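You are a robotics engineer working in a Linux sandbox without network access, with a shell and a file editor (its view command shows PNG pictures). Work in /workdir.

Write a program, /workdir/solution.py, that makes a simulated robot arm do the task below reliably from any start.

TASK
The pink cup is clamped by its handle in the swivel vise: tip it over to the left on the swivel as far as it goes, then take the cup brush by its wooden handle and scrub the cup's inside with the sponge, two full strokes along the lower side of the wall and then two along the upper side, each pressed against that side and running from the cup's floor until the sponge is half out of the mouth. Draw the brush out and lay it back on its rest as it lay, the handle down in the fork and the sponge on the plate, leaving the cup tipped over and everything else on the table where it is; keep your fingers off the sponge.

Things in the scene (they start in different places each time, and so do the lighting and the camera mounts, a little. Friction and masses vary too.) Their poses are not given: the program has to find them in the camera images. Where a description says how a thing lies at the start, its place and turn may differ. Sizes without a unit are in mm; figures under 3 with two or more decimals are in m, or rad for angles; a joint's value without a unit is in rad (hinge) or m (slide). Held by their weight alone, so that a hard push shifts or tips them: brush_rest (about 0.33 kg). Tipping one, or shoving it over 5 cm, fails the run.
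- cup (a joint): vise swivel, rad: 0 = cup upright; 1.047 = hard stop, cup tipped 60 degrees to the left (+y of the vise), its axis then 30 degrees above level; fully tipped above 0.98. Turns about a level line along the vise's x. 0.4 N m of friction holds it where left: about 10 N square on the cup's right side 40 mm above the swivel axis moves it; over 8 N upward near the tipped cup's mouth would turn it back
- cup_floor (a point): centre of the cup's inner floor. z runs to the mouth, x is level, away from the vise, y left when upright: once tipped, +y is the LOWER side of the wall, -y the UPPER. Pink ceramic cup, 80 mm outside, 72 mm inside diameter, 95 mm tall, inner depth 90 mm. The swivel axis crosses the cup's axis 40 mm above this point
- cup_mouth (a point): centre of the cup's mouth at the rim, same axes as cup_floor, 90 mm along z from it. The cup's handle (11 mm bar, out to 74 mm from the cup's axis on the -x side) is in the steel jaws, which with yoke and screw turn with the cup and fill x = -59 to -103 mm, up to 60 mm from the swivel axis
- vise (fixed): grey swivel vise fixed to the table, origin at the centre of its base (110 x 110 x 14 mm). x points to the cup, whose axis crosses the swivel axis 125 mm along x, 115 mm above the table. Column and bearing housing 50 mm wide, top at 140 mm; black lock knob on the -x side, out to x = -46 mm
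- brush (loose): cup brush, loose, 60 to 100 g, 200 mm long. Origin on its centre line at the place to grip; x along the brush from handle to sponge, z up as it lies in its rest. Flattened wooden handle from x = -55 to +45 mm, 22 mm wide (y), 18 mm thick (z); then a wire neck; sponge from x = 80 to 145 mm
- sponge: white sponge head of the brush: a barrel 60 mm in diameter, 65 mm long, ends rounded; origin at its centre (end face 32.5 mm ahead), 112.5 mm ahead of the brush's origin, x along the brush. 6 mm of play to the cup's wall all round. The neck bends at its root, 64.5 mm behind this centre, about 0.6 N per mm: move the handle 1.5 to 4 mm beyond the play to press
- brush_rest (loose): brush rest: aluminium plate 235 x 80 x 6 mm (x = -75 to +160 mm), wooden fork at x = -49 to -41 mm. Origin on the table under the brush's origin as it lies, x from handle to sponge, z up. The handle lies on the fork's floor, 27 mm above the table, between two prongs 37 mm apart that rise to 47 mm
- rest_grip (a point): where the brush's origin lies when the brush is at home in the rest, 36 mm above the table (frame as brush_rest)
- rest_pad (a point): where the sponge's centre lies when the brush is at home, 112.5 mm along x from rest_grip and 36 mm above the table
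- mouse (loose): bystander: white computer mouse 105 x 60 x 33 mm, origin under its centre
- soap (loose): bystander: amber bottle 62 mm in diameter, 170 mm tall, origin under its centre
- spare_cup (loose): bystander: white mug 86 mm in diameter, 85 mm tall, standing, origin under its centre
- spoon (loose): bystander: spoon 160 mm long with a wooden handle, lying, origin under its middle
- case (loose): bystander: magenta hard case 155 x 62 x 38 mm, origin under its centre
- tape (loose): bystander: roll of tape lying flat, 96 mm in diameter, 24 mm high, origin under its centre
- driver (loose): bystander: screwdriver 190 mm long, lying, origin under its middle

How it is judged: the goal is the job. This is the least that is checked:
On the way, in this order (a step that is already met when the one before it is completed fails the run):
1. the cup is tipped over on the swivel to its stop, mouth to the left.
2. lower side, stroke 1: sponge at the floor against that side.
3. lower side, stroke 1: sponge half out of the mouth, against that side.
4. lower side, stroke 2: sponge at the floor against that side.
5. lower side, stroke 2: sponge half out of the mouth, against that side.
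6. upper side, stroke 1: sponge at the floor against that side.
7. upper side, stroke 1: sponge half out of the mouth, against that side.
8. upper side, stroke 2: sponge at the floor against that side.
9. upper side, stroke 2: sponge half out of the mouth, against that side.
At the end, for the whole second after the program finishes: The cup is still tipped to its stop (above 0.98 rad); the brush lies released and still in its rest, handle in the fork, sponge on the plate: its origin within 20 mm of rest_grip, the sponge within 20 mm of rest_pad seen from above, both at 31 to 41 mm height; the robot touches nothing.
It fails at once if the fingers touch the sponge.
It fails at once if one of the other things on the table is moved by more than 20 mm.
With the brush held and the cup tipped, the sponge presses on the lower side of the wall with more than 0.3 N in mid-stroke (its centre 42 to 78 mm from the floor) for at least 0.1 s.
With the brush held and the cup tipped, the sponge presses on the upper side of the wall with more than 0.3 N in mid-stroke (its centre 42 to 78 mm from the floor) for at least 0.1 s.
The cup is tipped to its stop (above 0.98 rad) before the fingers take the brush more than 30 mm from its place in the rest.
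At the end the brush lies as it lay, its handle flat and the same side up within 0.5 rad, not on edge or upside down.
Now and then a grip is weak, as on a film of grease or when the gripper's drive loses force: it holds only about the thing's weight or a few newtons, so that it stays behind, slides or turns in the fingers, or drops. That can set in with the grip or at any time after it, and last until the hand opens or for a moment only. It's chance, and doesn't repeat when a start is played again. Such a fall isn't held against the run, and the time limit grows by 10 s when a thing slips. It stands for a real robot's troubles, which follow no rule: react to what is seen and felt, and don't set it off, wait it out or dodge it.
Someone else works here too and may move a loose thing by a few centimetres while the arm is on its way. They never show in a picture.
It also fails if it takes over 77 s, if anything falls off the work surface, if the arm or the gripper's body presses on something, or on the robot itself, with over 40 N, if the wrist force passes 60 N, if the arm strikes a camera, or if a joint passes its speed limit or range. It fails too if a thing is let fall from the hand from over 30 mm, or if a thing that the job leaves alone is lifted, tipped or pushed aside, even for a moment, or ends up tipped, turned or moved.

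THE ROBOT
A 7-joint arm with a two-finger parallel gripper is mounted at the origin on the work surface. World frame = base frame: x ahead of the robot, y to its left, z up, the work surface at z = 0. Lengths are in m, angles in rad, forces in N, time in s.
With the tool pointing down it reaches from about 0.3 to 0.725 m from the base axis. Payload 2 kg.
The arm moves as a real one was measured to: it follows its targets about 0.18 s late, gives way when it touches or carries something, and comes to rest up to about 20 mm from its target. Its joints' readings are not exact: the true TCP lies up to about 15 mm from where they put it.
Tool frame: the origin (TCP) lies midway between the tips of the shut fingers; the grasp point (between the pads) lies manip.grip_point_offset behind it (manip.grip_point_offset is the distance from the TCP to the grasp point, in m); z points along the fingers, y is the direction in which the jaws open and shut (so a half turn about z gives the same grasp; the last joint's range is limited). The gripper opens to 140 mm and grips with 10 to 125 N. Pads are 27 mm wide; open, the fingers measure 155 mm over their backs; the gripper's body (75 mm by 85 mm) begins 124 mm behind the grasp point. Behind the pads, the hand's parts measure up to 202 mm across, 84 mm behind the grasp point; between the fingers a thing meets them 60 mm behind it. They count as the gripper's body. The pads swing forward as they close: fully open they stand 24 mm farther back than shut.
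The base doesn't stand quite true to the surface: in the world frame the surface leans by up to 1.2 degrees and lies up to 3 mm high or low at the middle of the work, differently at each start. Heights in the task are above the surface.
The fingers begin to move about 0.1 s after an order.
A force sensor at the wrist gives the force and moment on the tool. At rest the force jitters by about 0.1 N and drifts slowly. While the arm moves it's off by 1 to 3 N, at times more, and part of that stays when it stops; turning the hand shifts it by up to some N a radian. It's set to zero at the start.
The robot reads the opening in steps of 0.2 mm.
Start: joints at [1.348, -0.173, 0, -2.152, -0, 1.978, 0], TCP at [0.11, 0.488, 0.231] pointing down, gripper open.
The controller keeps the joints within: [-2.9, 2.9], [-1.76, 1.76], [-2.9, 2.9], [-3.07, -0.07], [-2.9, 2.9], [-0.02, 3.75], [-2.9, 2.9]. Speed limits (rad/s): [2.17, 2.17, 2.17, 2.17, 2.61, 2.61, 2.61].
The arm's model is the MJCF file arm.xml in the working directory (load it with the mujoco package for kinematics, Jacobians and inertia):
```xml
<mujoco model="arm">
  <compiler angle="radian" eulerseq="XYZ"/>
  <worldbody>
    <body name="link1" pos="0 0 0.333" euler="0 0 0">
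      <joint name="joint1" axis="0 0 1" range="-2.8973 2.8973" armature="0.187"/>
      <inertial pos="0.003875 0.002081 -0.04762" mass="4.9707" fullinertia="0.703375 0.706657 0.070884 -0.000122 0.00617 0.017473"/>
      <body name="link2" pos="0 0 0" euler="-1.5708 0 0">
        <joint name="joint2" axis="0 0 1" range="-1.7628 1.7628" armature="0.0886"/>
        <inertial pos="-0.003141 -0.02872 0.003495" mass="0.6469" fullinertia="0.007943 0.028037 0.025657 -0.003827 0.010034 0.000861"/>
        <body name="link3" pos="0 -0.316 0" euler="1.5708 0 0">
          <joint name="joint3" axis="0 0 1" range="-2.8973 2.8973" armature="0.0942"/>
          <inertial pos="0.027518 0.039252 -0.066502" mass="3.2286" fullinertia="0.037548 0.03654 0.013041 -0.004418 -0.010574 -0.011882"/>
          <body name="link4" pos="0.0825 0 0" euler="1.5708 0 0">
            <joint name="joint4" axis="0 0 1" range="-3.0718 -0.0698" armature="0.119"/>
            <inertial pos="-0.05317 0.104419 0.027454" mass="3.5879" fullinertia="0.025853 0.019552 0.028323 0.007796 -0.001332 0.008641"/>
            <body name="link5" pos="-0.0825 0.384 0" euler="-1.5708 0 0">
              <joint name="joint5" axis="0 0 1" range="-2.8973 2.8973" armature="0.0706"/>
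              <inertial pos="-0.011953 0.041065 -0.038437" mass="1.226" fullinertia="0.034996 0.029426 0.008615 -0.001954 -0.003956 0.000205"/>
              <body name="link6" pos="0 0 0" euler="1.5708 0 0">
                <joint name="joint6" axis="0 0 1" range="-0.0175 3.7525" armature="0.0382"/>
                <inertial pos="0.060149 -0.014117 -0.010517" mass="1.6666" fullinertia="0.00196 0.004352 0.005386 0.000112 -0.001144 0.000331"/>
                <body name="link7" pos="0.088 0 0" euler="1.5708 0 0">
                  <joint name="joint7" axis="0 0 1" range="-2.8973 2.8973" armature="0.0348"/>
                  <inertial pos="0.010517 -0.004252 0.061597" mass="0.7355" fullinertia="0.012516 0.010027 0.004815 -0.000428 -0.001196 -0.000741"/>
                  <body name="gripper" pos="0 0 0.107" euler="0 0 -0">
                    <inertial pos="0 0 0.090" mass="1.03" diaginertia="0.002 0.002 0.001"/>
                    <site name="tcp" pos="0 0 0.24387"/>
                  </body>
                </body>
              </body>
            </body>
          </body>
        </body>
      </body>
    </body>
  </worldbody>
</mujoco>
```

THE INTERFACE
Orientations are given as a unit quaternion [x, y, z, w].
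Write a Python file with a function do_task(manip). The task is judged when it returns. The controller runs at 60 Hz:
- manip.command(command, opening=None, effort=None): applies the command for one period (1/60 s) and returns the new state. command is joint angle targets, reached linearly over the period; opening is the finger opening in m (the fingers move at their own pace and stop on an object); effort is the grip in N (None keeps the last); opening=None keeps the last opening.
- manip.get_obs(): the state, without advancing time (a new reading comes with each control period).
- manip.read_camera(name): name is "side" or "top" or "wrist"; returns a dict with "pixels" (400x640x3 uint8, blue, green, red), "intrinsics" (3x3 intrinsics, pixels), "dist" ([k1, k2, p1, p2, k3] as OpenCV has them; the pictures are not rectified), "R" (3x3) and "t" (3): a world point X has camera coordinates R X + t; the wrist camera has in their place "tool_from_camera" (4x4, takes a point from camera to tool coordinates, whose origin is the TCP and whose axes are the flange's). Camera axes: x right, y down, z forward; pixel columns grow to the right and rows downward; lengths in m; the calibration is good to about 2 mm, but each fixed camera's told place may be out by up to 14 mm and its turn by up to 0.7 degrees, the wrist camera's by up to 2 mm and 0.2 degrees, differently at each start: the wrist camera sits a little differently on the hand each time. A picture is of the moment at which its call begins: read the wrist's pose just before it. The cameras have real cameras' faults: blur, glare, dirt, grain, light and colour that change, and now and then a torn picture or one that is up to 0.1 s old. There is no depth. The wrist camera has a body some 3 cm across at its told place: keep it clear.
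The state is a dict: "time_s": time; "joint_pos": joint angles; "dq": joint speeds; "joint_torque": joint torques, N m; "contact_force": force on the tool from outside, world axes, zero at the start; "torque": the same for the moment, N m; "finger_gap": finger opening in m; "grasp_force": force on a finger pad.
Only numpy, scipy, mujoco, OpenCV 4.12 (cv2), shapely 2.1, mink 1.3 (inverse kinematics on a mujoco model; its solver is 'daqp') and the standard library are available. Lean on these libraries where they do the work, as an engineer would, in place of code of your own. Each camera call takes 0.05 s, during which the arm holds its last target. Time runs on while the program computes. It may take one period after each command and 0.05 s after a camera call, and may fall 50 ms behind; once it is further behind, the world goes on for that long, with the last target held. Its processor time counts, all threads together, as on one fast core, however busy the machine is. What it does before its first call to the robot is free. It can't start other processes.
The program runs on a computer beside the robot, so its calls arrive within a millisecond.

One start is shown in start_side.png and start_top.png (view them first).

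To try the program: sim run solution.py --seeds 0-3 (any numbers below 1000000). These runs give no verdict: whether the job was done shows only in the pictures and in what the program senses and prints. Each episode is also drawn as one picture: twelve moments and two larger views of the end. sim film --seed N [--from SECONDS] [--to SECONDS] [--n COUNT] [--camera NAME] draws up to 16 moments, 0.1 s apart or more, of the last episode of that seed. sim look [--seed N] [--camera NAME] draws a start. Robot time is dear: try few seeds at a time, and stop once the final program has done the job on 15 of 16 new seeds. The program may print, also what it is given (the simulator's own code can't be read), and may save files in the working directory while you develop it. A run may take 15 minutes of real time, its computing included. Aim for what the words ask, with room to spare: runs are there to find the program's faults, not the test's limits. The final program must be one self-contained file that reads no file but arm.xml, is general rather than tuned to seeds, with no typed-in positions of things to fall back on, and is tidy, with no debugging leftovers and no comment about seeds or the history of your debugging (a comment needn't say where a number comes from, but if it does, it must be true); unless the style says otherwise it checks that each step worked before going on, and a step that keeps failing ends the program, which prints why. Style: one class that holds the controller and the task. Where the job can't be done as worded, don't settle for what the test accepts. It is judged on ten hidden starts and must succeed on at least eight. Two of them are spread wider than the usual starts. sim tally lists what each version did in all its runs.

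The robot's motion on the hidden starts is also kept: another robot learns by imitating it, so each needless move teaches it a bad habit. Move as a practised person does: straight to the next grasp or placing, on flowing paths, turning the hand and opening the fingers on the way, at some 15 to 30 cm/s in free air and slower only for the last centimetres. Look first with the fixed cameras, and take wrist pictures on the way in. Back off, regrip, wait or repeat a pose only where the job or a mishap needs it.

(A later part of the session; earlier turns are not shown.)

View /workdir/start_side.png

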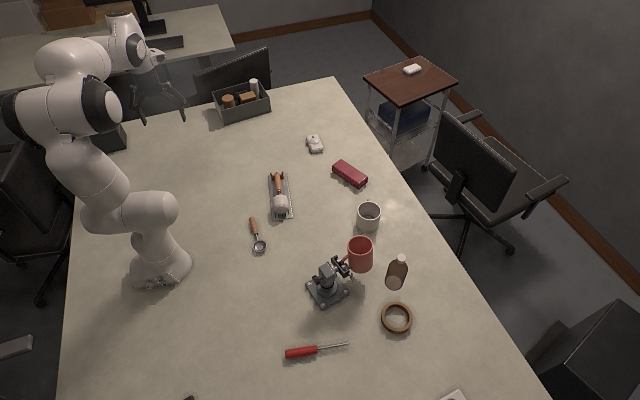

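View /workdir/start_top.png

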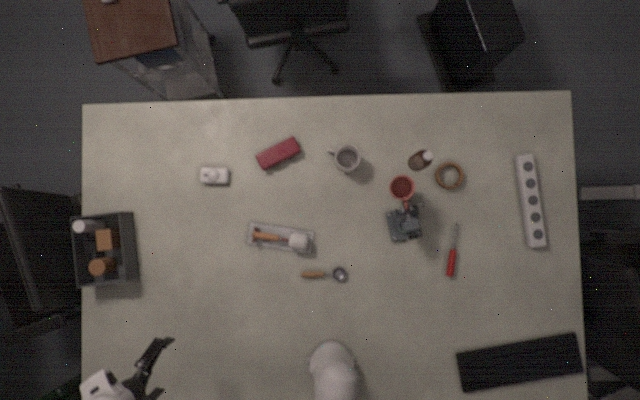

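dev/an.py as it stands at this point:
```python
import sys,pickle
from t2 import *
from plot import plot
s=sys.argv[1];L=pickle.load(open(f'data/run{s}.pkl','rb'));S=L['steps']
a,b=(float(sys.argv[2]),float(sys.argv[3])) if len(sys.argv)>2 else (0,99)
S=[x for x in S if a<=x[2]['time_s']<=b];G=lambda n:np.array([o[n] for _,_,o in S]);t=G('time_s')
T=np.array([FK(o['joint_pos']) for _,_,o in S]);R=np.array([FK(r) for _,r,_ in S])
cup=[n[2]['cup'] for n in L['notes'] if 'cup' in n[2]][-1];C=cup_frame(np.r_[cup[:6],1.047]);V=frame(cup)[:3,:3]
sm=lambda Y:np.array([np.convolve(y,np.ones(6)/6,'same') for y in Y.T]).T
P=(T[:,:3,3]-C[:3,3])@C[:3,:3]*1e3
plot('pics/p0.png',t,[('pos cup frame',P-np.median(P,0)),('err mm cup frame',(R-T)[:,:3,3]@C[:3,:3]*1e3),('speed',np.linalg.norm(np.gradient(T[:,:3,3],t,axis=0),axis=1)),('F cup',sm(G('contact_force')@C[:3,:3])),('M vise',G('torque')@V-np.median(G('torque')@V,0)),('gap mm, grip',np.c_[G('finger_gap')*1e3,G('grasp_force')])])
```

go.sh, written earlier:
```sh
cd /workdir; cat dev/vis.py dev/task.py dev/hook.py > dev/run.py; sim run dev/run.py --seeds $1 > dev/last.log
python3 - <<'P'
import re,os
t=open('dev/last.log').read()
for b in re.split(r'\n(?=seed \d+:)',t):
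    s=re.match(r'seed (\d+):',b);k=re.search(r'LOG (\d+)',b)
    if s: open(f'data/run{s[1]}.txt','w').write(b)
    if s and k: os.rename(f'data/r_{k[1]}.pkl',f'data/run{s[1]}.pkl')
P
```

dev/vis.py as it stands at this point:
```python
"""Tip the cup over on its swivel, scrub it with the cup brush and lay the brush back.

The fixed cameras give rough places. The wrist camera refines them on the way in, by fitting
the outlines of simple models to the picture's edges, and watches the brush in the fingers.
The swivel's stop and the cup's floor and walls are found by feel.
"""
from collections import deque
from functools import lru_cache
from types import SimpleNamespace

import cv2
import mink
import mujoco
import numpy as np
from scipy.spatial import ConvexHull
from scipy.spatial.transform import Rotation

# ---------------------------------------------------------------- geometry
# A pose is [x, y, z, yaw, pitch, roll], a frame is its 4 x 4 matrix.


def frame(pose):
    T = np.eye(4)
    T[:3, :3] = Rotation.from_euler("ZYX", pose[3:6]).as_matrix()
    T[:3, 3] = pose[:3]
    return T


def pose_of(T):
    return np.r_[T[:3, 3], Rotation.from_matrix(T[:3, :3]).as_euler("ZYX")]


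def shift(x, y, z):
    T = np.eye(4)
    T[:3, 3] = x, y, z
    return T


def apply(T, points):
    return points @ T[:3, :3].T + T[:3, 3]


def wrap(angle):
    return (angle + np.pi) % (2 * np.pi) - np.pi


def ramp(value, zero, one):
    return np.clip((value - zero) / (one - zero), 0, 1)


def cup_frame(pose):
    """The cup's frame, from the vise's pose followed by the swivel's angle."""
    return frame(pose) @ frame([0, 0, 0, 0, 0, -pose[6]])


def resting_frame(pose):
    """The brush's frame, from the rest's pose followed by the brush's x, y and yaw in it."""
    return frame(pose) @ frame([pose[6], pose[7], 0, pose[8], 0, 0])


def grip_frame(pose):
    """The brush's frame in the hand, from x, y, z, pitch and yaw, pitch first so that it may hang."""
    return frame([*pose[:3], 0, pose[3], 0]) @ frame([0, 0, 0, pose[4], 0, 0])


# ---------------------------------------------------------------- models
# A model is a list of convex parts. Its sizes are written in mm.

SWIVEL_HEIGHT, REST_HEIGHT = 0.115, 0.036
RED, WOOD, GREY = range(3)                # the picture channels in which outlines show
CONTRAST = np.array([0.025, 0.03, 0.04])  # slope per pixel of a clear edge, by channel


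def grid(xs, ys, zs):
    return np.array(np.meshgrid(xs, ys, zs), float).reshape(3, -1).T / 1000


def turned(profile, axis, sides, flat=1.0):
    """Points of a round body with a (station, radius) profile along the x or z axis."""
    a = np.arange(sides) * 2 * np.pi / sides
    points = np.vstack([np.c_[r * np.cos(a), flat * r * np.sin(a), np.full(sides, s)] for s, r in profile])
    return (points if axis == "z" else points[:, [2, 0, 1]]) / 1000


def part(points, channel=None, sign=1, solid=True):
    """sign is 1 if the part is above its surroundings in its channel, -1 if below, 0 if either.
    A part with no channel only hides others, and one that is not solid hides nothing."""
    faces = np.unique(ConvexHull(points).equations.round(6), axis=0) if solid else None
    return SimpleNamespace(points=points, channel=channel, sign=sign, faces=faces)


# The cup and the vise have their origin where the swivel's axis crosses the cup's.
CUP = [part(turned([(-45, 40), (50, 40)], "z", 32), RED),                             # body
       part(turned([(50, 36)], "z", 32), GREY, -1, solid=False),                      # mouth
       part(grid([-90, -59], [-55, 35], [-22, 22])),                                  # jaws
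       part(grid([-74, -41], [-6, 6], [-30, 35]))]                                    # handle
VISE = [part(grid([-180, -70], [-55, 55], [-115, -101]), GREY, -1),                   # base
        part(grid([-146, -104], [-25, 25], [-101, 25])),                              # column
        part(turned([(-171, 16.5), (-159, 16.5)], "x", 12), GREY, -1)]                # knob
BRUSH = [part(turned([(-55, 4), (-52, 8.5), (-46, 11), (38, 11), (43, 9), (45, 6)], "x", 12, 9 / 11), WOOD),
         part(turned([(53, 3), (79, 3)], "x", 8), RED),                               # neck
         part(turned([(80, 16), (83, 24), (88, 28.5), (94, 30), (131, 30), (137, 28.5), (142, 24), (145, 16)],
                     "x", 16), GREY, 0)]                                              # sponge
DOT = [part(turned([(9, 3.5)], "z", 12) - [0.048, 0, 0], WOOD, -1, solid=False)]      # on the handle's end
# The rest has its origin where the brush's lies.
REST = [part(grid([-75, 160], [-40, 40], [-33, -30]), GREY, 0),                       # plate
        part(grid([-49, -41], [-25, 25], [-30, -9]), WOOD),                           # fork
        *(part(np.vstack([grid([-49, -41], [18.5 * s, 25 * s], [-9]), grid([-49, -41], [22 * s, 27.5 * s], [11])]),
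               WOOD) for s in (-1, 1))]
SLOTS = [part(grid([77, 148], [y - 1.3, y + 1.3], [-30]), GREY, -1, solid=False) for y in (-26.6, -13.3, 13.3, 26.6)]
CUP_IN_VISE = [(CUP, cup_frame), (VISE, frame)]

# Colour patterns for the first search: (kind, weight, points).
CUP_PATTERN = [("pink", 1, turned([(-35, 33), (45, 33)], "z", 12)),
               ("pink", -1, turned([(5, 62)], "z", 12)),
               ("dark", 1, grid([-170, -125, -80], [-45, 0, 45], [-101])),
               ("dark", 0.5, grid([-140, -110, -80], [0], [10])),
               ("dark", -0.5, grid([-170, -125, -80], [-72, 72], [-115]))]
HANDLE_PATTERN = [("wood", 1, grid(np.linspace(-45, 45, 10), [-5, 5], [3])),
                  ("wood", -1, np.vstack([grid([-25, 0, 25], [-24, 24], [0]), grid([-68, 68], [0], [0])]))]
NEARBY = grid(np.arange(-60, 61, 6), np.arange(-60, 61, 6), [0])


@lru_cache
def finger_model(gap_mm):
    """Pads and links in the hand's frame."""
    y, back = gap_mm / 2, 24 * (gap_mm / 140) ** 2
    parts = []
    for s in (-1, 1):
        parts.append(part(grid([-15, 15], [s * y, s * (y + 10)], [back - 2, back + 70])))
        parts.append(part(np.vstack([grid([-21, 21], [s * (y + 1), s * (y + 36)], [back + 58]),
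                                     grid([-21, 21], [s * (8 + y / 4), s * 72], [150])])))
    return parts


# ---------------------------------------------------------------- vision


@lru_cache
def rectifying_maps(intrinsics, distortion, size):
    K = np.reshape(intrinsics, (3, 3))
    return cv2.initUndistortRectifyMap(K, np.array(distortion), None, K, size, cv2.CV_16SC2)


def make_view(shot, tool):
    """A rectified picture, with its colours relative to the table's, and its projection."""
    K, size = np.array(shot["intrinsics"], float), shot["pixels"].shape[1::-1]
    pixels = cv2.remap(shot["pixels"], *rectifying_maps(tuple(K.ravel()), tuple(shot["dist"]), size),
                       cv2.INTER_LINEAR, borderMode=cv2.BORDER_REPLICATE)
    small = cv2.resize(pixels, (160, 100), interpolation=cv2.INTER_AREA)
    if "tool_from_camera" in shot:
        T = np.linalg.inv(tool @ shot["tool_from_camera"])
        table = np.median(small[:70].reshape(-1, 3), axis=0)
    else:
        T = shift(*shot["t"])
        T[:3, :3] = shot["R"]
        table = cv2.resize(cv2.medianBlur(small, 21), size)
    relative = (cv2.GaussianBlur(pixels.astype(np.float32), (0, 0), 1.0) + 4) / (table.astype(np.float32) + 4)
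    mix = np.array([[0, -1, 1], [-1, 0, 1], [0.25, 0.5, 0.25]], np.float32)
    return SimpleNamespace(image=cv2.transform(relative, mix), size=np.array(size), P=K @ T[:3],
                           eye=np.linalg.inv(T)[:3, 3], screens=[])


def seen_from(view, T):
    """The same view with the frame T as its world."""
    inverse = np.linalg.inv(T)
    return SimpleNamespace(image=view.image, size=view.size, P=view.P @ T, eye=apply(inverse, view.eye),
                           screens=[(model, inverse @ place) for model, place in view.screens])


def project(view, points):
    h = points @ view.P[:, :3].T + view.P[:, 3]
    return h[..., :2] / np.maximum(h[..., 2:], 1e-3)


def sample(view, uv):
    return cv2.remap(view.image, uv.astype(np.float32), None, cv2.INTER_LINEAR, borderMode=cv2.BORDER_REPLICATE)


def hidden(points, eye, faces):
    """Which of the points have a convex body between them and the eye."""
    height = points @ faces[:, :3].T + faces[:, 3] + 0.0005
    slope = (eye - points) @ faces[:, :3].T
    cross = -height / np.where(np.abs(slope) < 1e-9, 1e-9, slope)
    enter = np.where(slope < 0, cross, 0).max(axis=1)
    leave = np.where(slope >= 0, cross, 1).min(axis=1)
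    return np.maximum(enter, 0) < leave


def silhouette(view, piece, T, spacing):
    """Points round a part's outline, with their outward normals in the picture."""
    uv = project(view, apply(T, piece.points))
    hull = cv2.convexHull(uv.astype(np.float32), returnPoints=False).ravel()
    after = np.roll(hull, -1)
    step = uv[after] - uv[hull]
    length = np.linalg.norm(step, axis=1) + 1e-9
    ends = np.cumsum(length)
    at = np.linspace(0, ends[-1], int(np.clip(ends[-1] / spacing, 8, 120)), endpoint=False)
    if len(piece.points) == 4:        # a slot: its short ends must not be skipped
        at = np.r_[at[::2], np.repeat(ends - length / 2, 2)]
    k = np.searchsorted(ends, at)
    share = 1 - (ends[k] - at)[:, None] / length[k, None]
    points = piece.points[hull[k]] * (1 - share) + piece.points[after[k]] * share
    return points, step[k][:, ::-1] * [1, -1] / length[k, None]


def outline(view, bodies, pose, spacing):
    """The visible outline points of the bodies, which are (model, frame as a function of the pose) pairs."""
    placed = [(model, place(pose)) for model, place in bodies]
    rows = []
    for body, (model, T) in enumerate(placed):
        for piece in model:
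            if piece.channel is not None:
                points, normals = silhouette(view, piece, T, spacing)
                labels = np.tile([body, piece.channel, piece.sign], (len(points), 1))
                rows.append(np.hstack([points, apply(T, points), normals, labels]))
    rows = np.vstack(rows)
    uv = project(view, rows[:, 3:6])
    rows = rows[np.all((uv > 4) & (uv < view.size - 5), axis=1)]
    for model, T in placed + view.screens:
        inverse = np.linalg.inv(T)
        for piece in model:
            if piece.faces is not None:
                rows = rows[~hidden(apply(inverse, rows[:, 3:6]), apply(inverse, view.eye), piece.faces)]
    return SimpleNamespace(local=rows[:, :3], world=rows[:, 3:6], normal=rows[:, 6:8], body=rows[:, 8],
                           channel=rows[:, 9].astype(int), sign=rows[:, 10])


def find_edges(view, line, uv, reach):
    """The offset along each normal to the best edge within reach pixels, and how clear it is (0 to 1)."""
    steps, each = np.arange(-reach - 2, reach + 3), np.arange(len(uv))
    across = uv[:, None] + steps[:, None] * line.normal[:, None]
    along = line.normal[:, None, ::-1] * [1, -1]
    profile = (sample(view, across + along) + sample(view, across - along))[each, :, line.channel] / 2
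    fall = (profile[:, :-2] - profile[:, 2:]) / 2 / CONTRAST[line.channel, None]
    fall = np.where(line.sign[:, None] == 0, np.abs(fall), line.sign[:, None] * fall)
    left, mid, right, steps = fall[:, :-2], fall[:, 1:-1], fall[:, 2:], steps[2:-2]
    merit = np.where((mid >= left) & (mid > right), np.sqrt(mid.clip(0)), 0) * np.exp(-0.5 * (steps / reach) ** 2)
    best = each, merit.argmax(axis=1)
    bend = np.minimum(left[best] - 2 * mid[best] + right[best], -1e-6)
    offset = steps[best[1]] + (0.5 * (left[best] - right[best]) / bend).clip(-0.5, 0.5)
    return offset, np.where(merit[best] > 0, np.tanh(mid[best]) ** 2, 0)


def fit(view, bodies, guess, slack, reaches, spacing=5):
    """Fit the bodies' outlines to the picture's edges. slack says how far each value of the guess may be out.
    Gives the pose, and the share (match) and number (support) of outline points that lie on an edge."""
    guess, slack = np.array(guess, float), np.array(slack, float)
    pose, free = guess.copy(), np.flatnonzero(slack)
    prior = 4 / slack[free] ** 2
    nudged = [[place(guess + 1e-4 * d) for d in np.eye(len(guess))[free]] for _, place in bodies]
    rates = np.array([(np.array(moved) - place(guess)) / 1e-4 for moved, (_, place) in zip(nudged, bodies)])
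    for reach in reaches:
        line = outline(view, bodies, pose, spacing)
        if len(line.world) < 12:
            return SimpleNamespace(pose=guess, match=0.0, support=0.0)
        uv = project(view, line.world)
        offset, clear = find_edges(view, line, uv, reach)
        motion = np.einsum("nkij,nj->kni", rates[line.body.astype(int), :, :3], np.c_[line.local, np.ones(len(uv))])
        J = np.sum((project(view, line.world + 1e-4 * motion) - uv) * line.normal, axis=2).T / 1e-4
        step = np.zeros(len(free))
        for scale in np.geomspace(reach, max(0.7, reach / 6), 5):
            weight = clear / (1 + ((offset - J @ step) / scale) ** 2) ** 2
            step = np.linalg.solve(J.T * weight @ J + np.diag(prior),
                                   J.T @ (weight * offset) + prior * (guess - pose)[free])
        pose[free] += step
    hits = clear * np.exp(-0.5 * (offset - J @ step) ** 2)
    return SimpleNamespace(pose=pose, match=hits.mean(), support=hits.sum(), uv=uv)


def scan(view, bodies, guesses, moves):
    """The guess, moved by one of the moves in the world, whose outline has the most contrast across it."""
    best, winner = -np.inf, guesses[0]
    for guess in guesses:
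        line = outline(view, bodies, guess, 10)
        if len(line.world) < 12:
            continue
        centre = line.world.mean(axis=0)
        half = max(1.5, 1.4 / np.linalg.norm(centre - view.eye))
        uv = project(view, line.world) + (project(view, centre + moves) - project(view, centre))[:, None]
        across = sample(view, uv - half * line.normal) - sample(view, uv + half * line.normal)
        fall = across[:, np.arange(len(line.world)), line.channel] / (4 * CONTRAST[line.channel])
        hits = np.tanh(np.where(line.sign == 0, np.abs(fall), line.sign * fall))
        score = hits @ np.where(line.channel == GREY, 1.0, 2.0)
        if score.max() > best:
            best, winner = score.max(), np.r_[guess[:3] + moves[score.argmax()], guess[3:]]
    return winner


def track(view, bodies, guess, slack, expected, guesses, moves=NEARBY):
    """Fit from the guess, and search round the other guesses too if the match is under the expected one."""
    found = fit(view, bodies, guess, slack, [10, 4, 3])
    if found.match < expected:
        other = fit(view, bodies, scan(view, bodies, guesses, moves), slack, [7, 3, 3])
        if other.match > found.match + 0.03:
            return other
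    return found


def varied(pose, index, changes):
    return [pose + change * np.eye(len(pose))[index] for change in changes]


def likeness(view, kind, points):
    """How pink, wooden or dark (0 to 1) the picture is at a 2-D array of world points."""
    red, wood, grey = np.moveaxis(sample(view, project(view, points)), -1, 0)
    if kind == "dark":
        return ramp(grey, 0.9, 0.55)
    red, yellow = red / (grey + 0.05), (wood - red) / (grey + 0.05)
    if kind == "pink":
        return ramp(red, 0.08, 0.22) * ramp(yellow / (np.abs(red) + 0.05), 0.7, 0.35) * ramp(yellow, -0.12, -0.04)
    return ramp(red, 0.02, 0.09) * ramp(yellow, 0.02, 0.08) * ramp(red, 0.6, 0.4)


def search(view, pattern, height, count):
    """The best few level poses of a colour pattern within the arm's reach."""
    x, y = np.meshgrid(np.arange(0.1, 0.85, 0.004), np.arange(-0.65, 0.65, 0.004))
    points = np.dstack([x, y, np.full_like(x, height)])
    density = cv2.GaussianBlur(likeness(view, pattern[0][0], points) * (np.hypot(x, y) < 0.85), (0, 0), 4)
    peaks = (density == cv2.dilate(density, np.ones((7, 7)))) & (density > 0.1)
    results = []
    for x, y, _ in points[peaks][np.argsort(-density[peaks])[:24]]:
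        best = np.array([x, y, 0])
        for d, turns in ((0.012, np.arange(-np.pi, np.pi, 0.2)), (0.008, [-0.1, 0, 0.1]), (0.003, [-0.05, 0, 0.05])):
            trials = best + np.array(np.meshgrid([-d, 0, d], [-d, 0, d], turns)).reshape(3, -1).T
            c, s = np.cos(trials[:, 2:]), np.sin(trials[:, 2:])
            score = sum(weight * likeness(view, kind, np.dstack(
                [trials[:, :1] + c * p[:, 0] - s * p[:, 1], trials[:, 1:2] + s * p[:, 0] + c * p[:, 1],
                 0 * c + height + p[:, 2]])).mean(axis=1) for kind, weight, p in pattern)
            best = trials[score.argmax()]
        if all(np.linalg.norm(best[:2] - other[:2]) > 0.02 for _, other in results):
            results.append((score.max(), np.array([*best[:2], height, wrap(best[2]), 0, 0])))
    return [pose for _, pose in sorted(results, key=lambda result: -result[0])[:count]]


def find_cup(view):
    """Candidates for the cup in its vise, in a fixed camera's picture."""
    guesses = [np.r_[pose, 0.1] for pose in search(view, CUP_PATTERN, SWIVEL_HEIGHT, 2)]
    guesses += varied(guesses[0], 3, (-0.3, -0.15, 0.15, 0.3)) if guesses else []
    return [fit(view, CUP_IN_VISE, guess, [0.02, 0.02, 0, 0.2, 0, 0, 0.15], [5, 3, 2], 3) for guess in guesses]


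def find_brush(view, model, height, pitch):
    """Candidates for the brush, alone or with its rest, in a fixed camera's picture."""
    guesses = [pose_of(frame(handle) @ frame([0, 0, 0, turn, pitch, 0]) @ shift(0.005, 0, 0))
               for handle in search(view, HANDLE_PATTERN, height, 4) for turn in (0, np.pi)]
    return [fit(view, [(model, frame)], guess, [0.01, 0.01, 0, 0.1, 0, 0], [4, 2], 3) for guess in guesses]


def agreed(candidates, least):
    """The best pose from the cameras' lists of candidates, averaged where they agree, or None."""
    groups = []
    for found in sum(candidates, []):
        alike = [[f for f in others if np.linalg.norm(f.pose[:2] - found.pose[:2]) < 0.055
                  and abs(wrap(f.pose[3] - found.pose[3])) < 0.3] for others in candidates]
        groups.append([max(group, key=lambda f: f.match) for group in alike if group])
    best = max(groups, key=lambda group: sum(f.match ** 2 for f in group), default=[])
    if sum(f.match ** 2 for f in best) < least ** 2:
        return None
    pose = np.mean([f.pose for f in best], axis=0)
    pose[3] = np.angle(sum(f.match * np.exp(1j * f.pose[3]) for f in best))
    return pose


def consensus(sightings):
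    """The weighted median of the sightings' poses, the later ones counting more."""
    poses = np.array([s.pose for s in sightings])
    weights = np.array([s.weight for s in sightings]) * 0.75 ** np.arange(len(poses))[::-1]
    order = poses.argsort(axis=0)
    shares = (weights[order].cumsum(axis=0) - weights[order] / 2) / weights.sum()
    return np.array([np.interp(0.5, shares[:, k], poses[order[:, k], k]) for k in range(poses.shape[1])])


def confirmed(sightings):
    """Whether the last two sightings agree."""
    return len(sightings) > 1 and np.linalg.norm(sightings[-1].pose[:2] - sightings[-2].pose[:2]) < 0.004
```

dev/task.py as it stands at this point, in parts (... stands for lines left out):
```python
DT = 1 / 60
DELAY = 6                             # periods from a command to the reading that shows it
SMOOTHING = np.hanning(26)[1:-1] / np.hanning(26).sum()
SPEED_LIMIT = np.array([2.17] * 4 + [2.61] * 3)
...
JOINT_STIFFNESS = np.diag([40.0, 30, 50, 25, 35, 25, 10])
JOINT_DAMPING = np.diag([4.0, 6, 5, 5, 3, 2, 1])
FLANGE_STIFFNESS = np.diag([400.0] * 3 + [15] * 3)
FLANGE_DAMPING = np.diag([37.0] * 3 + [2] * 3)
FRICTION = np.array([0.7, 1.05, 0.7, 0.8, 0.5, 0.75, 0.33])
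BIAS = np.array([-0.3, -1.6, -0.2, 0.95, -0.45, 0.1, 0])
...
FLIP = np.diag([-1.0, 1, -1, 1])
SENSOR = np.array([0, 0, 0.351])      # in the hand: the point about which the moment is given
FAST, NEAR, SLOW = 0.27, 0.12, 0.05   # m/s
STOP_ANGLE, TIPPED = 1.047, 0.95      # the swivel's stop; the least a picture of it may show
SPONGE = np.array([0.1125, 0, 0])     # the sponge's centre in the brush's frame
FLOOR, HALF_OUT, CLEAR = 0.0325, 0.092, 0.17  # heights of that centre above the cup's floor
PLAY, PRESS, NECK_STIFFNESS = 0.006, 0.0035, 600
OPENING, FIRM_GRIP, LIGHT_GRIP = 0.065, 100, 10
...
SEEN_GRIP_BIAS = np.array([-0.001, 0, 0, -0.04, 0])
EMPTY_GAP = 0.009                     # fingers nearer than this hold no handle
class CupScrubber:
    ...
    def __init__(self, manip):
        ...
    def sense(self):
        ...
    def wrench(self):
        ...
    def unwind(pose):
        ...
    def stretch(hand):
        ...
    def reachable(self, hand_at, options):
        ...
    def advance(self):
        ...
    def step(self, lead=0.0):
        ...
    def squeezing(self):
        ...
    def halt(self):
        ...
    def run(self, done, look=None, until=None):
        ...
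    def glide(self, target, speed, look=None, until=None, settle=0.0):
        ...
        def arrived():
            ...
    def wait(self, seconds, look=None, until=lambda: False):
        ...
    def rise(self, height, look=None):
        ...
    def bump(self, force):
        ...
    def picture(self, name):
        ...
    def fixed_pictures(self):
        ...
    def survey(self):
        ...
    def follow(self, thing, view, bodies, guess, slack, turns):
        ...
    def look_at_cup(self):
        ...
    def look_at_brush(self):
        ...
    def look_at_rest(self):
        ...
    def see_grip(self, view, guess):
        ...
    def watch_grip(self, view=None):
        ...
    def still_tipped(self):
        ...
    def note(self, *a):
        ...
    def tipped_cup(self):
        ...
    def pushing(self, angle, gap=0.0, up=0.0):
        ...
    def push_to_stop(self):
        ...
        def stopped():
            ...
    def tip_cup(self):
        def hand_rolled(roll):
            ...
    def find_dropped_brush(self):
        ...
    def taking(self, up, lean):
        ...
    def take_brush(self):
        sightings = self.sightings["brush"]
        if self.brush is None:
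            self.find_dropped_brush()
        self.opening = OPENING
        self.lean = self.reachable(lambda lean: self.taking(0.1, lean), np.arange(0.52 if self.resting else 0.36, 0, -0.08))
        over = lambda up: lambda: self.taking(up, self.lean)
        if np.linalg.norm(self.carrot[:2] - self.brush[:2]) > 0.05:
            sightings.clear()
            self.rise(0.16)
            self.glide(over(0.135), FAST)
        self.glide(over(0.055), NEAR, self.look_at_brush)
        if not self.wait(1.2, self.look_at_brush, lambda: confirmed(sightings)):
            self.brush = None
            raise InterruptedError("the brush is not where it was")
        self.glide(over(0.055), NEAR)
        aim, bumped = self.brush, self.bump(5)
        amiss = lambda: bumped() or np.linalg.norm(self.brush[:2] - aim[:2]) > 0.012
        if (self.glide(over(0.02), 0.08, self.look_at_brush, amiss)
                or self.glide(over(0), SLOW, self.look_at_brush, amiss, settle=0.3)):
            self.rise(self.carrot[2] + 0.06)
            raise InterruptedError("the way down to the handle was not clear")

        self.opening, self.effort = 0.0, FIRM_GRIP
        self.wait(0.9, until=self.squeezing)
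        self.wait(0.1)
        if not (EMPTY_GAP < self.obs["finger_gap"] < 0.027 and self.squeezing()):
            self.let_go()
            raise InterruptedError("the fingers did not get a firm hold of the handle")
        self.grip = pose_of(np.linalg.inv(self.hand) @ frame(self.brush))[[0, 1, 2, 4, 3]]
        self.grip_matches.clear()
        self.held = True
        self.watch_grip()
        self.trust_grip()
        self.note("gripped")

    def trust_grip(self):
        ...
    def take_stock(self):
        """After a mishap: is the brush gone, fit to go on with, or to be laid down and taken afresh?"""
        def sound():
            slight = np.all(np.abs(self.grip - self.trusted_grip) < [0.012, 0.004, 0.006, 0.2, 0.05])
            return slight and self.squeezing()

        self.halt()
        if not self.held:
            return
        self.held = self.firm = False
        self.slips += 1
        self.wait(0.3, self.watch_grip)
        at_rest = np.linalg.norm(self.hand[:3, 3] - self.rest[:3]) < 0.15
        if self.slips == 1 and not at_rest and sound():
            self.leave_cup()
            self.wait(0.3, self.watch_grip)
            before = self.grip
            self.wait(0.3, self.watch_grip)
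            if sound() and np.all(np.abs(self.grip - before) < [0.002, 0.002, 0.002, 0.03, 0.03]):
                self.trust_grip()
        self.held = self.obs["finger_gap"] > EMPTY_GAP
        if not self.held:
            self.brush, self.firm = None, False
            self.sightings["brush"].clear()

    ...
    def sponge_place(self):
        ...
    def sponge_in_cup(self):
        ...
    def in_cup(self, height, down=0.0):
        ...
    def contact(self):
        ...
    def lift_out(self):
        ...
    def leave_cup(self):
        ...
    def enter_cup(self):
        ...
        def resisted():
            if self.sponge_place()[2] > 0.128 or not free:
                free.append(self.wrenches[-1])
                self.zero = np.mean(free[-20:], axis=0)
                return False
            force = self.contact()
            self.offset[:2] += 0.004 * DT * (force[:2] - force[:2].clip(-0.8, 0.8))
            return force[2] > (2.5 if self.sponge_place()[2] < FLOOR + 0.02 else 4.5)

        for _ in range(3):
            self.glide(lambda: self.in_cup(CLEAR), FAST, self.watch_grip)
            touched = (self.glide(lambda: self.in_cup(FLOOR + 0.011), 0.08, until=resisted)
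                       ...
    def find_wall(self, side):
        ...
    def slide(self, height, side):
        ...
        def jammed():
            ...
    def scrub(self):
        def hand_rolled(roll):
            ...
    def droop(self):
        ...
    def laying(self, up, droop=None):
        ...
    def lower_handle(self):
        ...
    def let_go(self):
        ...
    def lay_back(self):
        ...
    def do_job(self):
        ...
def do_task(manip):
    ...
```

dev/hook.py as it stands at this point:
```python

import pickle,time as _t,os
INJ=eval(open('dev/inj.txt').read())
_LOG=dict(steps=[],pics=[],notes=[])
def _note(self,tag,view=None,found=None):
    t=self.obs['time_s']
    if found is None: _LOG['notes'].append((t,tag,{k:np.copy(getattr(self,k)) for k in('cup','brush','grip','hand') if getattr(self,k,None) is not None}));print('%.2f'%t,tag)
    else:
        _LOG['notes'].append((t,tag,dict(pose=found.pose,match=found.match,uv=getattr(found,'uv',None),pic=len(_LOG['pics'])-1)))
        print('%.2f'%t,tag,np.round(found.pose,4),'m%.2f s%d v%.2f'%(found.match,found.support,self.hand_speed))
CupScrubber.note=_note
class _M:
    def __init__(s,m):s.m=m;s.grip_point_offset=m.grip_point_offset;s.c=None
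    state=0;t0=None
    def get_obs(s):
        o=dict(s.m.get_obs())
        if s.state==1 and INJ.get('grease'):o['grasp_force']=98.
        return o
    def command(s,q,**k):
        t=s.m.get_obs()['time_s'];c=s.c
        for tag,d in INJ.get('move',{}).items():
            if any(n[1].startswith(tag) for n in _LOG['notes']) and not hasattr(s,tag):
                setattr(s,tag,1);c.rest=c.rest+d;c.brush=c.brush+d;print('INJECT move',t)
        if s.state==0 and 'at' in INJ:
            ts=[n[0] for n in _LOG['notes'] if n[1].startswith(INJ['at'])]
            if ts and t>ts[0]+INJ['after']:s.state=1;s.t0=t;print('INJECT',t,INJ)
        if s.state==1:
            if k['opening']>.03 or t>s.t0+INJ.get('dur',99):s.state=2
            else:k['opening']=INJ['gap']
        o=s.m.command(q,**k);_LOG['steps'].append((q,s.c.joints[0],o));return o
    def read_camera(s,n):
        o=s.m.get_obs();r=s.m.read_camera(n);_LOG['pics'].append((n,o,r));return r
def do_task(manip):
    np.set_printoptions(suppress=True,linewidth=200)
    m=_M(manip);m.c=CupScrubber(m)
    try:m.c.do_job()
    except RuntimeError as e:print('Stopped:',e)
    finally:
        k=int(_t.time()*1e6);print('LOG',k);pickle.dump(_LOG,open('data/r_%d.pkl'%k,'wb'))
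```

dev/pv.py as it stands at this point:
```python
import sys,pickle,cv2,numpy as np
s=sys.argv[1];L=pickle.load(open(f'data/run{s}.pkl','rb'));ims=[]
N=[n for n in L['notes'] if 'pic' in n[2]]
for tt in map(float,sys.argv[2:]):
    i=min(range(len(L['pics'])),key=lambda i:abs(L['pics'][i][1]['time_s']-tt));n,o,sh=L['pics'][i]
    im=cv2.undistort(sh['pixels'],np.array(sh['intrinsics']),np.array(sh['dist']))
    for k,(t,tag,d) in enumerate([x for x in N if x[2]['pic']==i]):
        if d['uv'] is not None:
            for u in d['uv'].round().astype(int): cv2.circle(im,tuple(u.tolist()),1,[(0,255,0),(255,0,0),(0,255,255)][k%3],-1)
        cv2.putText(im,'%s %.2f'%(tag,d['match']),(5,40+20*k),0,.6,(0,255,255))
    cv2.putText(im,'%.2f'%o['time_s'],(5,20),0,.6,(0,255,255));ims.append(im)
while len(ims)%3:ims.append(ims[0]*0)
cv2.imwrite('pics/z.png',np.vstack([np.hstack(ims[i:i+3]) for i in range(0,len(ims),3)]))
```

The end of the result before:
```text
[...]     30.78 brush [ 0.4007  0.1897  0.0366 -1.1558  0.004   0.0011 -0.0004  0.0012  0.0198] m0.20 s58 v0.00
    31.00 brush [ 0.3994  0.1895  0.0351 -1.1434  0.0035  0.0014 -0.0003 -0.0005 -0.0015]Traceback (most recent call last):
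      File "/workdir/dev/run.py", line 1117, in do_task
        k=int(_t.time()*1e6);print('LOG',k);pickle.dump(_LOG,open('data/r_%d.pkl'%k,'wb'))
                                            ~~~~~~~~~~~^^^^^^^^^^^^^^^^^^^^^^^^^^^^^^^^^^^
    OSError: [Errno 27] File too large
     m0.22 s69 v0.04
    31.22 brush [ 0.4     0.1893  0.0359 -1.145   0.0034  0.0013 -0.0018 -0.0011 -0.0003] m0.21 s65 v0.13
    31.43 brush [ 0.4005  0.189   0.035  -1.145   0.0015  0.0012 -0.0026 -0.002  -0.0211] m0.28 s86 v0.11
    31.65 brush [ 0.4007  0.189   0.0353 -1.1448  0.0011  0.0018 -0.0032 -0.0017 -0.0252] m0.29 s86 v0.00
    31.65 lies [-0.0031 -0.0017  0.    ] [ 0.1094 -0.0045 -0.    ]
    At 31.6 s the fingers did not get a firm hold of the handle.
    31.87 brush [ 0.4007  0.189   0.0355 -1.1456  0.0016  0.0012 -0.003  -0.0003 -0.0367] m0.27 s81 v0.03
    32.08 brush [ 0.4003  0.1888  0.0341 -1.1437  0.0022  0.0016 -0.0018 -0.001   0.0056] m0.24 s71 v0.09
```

```bash
cd /workdir; rm -f data/r_*; cat > dev/ed.py <<'E'
class Ed:
    def __init__(s,f):s.f=f;s.t=open(f).read()
    def rep(s,a,b):
        assert s.t.count(a)==1,(s.t.count(a),a);s.t=s.t.replace(a,b)
    def between(s,a,b,new):
        i=s.t.index(a);j=s.t.index(b,i);s.t=s.t[:i]+new+s.t[j:]
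    def save(s):open(s.f,'w').write(s.t)
E
PYTHONPATH=dev python3 - <<'E'
from ed import Ed
v=Ed('dev/vis.py')
v.rep('''    Gives the pose, and the share (match) and number (support) of outline points that lie on an edge."""''','''    Gives the pose, the number of outline points on an edge (support) and their share (match),
    which can be no better than the first body's own."""''')
v.rep('''    return SimpleNamespace(pose=pose, match=hits.mean(), support=hits.sum(), uv=uv)''','''    own = hits[line.body == 0].sum() / max(1, np.sum(line.body == 0))
    return SimpleNamespace(pose=pose, match=min(hits.mean(), 1.3 * own), support=hits.sum(), uv=uv)''')
v.rep("which can be no better than the first body's own.","which is cut down if the first body's own share is poor.")
v.save()
t=Ed('dev/task.py')
t.rep('''        self.wait(0.3, self.watch_grip)
        at_rest''','''        self.grip_matches.clear()
        self.wait(0.45, self.watch_grip)
        at_rest''')
t.rep("if self.slips == 1 and not at_rest and sound():","if self.slips == 1 and self.grip_matches and not at_rest and sound():")
t.rep('''self.held = self.obs["finger_gap"] > EMPTY_GAP
''','''self.held = self.obs["finger_gap"] > EMPTY_GAP and (self.squeezing() or len(self.grip_matches) > 0)
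''')
t.rep("self.in_cup(FLOOR + 0.011), 0.08, until=resisted)","self.in_cup(0.12), 0.08, self.watch_grip, resisted)\n                       or self.glide(lambda: self.in_cup(FLOOR + 0.011), 0.08, until=resisted)")
t.save()
h=Ed('dev/hook.py')
h.rep("o['grasp_force']=98.","o['grasp_force']=98. if o['grasp_force']>.1 else 0")
h.rep("else:k['opening']=INJ['gap']","""else:
                f=s.m.get_obs()['grasp_force'];s.g=getattr(s,'g',INJ['gap'])
                if t>s.t0+.15:s.g+=np.clip((f-INJ.get('f',1))*2e-6,-3e-6,1e-5)
                k['opening']=s.g""")
h.rep("k=int(_t.time()*1e6);","_LOG['pics']=[(n,o,dict(r,pixels=cv2.imencode('.jpg',r['pixels'],[1,96,cv2.IMWRITE_JPEG_SAMPLING_FACTOR,cv2.IMWRITE_JPEG_SAMPLING_FACTOR_444])[1])) for n,o,r in _LOG['pics']]\n        k=int(_t.time()*1e6);")
h.save()
p=Ed('dev/pv.py');p.rep("cv2.undistort(sh['pixels']","cv2.undistort(cv2.imdecode(sh['pixels'],1)");p.save()
E
echo "dict(at='gripped',after=.9,gap=.0216,f=1.0,grease=1)" > dev/inj.txt; bash dev/go.sh 3; sed -n '/gripped/,$p' dev/last.log | cut -c1-130 | head -110; head -2 dev/last.log; python3 dev/an.py 3 12 30
```

```text
    12.38 gripped
    12.45 grip [-0.0017  0.0003  0.0141  0.4775  0.0003] m0.59 s86 v0.00
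    At 12.6 s the grip has lost its force.
    12.67 grip [-0.0016  0.0001  0.0142  0.4855  0.0041] m0.53 s99 v0.02
    12.88 grip [-0.0016  0.0001  0.0144  0.4832  0.0041] m0.54 s102 v0.00
    INJECT 13.3 {'at': 'gripped', 'after': 0.9, 'gap': 0.0216, 'f': 1.0, 'grease': 1}
    13.67 brush [ 0.4186  0.3151  0.0342 -1.2829  0.0008  0.0009 -0.0024  0.0015  0.0021] m0.46 s136 v0.00
    13.88 brush [ 0.4186  0.3152  0.0338 -1.2825 -0.0018  0.0017 -0.0028  0.0012 -0.0057] m0.55 s169 v0.03
    14.10 brush [ 0.4193  0.315   0.0346 -1.2851 -0.0001  0.0014 -0.0023  0.0009 -0.0032] m0.53 s163 v0.13
    14.32 brush [ 0.42    0.315   0.0347 -1.2857 -0.0004  0.0018 -0.0025  0.001  -0.0053] m0.56 s171 v0.11
    14.48 lies [-0.0025  0.0011  0.    ] [0.11   0.0005 0.    ]
    14.53 brush [ 0.4203  0.3152  0.0348 -1.286   0.0008  0.0014 -0.0023  0.001  -0.0057] m0.60 s178 v0.00
    14.75 brush [ 0.4202  0.3149  0.0345 -1.2843  0.0003  0.0014 -0.0025  0.001  -0.0068] m0.58 s171 v0.04
    14.97 brush [ 0.4198  0.3152  0.0347 -1.2848  0.001   0.0013 -0.0025  0.001  -0.0062] m0.56 s171 v0.08
    15.18 brush [ 0.4194  0.3153  0.0349 -1.2851  0.0015  0.0015 -0.0023  0.001  -0.0052] m0.56 s173 v0.07
    15.40 brush [ 0.419   0.3151  0.0346 -1.2835 -0.0009  0.0013 -0.0025  0.0012 -0.0056] m0.54 s166 v0.05
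    15.62 brush [ 0.4186  0.3154  0.0339 -1.2827  0.0003  0.0014 -0.0024  0.0012 -0.0065] m0.56 s172 v0.05
    16.18 grip [-0.0009  0.0004  0.0147  0.4794  0.0027] m0.60 s90 v0.00
    16.18 gripped
    16.25 grip [-0.0009  0.0002  0.0147  0.4821  0.0025] m0.59 s87 v0.00
    At 16.3 s the grip has lost its force.
    16.47 grip [-0.001   0.0001  0.0149  0.483   0.0038] m0.54 s104 v0.01
    16.68 grip [-0.001   0.0001  0.0149  0.4834  0.0035] m0.55 s105 v0.00
    17.42 brush [ 0.4185  0.3154  0.0342 -1.2833  0.0004  0.0011 -0.0024  0.0013 -0.0009] m0.47 s138 v0.00
    17.63 brush [ 0.4187  0.3151  0.0339 -1.2835 -0.002   0.0013 -0.0031  0.001  -0.0093] m0.53 s164 v0.04
    17.85 brush [ 0.4193  0.315   0.0346 -1.2826 -0.0014  0.002  -0.0026  0.0008 -0.0077] m0.52 s162 v0.13
    18.07 brush [ 0.4199  0.315   0.0339 -1.2849 -0.0018  0.0012 -0.0027  0.0009 -0.0078] m0.55 s168 v0.11
    18.22 lies [-0.0027  0.0009  0.    ] [0.1098 0.0001 0.    ]
    18.28 brush [ 0.4203  0.315   0.0349 -1.2857  0.0004  0.0014 -0.0026  0.0008 -0.0086] m0.60 s177 v0.00
    18.50 brush [ 0.4202  0.3149  0.0346 -1.2851  0.0011  0.0011 -0.0027  0.0008 -0.0087] m0.59 s175 v0.06
    18.72 brush [ 0.4197  0.3152  0.0349 -1.2849  0.0005  0.0014 -0.0026  0.0008 -0.0086] m0.56 s170 v0.08
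    18.93 brush [ 0.4192  0.3153  0.0348 -1.2845  0.0016  0.0016 -0.0022  0.0009 -0.0074] m0.55 s172 v0.06
    19.15 brush [ 0.4189  0.3153  0.0343 -1.2841  0.0012  0.0015 -0.0024  0.0009 -0.0075] m0.55 s167 v0.05
    19.37 brush [ 0.4186  0.3155  0.0338 -1.2829  0.0012  0.001  -0.0025  0.001  -0.009 ] m0.57 s174 v0.03
    19.83 grip [-0.0007  0.0004  0.0145  0.4755  0.0017] m0.61 s89 v0.00
    19.83 gripped
    19.90 grip [-0.0007  0.0004  0.0144  0.4752  0.0019] m0.61 s89 v0.00
    20.12 grip [-0.0007  0.0004  0.0142  0.4834  0.0032] m0.60 s87 v0.04
    20.33 grip [-0.0009  0.0005  0.014   0.4775  0.0028] m0.62 s90 v0.11
    20.55 grip [-0.0009  0.0005  0.0138  0.4792  0.0022] m0.60 s87 v0.18
    20.77 grip [-0.001   0.0005  0.0136  0.4755  0.0019] m0.62 s90 v0.19
    20.98 grip [-0.0012  0.0003  0.0118  0.4686  0.0035] m0.63 s90 v0.24
    21.20 grip [-0.0011  0.0005  0.0131  0.4732  0.0015] m0.58 s84 v0.28
    21.42 grip [-0.0013  0.0004  0.0119  0.4729  0.0034] m0.56 s81 v0.25
    21.63 grip [-0.0017  0.0003  0.0114  0.461   0.003 ] m0.59 s86 v0.27
    21.85 grip [-0.0015  0.0003  0.0117  0.4635  0.0028] m0.60 s86 v0.27
    22.07 grip [-0.0016  0.0003  0.0115  0.4578  0.0033] m0.60 s86 v0.26
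    22.28 grip [-0.0018  0.0003  0.0116  0.4516  0.0037] m0.59 s85 v0.27
    22.50 grip [-0.0018  0.0004  0.0124  0.4525  0.0035] m0.61 s89 v0.13
    22.72 grip [-0.0019  0.0004  0.0123  0.4526  0.0038] m0.61 s89 v0.07
    24.57 floor 0.0033 [0. 0. 0.]
    24.57 grip [-0.0017  0.0004  0.0121  0.5062  0.003 ] m0.62 s42 v0.01
    25.60 wall [ 0.         -0.0038127   0.00327746]
    25.90 tip [ 0.5298 -0.3011  0.1159  0.0556 -0.0059 -0.0006  1.06  ] m0.54 s95 v0.01
    26.88 grip [-0.0015  0.0004  0.013   0.4288  0.0032] m0.62 s81 v0.04
    26.88 pass 0.092 [-0.09 -1.13 -1.33] [-0.0002 -0.003   0.0033] 0.0905
    27.90 grip [-0.0015  0.0004  0.0123  0.5049  0.0024] m0.64 s45 v0.04
    27.90 pass 0.033 [-0.13 -1.56  0.44] [-0.0004 -0.0026  0.0033] 0.0344
    28.90 grip [-0.0017  0.0004  0.0129  0.419   0.0062] m0.63 s82 v0.04
    28.90 pass 0.092 [ 0.06 -1.79 -1.72] [-0.0003 -0.0023  0.0033] 0.0902
    30.38 grip [-0.0018  0.0004  0.0119  0.5076  0.0031] m0.62 s43 v0.03
    30.38 pass 0.033 [0.14 0.84 0.01] [-0.     -0.0033  0.0033] 0.0339
    31.38 grip [-0.0019  0.0004  0.012   0.4832  0.0045] m0.66 s84 v0.05
    31.38 pass 0.092 [ 0.2   1.69 -0.98] [ 0.0004 -0.0037  0.0033] 0.0906
    32.40 grip [-0.0021  0.0004  0.0117  0.5036  0.0024] m0.62 s43 v0.04
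    32.40 pass 0.033 [0.05 2.89 0.46] [ 0.0005 -0.003   0.0033] 0.0344
    33.40 grip [-0.0019  0.0004  0.012   0.4925  0.0028] m0.66 s84 v0.05
    33.40 pass 0.092 [ 0.02  3.01 -1.75] [ 0.0005 -0.0023  0.0033] 0.0907
    34.42 grip [-0.0021  0.0004  0.0117  0.5043  0.0023] m0.63 s43 v0.04
    34.42 pass 0.033 [0.05 2.83 0.76] [ 0.0006 -0.0017  0.0033] 0.0340
    34.47 tip [ 0.5298 -0.3019  0.1158  0.0571 -0.0059 -0.0006  1.0612] m0.60 s104 v0.00
    35.45 grip [-0.0019  0.0004  0.012   0.4851  0.0028] m0.66 s85 v0.04
    35.45 pass 0.092 [ 0.    2.48 -1.44] [ 0.0006 -0.0013  0.0033] 0.0907
    35.70 grip [-0.0018  0.0004  0.0122  0.48    0.0034] m0.66 s86 v0.02
    35.92 grip [-0.0016  0.0004  0.0127  0.4581  0.0023] m0.66 s90 v0.07
    36.13 grip [-0.0016  0.0004  0.0127  0.4602  0.0022] m0.61 s89 v0.12
    36.35 grip [-0.0017  0.0004  0.0127  0.4552  0.003 ] m0.61 s89 v0.13
    36.57 grip [-0.0016  0.0004  0.0118  0.4593  0.0028] m0.58 s84 v0.28
    36.78 grip [-0.0018  0.0004  0.0118  0.4596  0.0028] m0.58 s85 v0.26
    37.00 grip [-0.0016  0.0003  0.0117  0.4653  0.0037] m0.58 s82 v0.26
    37.22 grip [-0.0018  0.0004  0.0128  0.4634  0.0025] m0.58 s86 v0.27
    37.43 grip [-0.0016  0.0004  0.0119  0.4704  0.0031] m0.58 s84 v0.27
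    37.65 grip [-0.0015  0.0005  0.013   0.4711  0.0021] m0.61 s89 v0.27
    37.87 grip [-0.0013  0.0003  0.0114  0.4716  0.0045] m0.62 s89 v0.26
    37.87 rest [ 0.4211  0.3108  0.0305 -1.2849  0.0012  0.0013] m0.53 s74 v0.26
    38.08 grip [-0.0012  0.0004  0.013   0.4741  0.0023] m0.64 s93 v0.13
    38.08 rest [ 0.4215  0.3131  0.0289 -1.2934  0.0012  0.0013] m0.63 s82 v0.13
    38.30 grip [-0.0011  0.0005  0.0135  0.4787  0.0009] m0.61 s89 v0.12
    38.30 rest [ 0.421   0.3144  0.0311 -1.298   0.0012  0.0013] m0.63 s82 v0.12
    39.73 brush [ 0.4189  0.3147  0.0339 -1.2851 -0.0019  0.0009 -0.0001  0.001  -0.004 ] m0.53 s153 v0.00
    39.95 brush [ 0.4186  0.3157  0.0342 -1.2838  0.0002  0.0011  0.0008  0.0011 -0.0054] m0.53 s165 v0.04
    40.17 brush [ 0.418   0.3151  0.0343 -1.2708  0.0022  0.0015  0.0011  0.0021 -0.0162] m0.48 s151 v0.13
    40.38 brush [ 0.4196  0.3152  0.0331 -1.2826 -0.0022  0.0007  0.0009  0.0014 -0.0084] m0.53 s162 v0.10
    40.53 lies [0.0008 0.0012 0.    ] [ 0.1133  0.0005 -0.    ]
    Done.
    LOG 1799221920522357
seed 3 drawn, picture: /workdir/pics/film_32_3.png
1 run
seed 3: ran (42.0 s, 0.28 s of it while the program computed)
  peaks (forces smoothed over 0.04 s; joint_speed as a share of its limit): {'wrist_N': 19.07, 'joint_speed': 0.37}
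```

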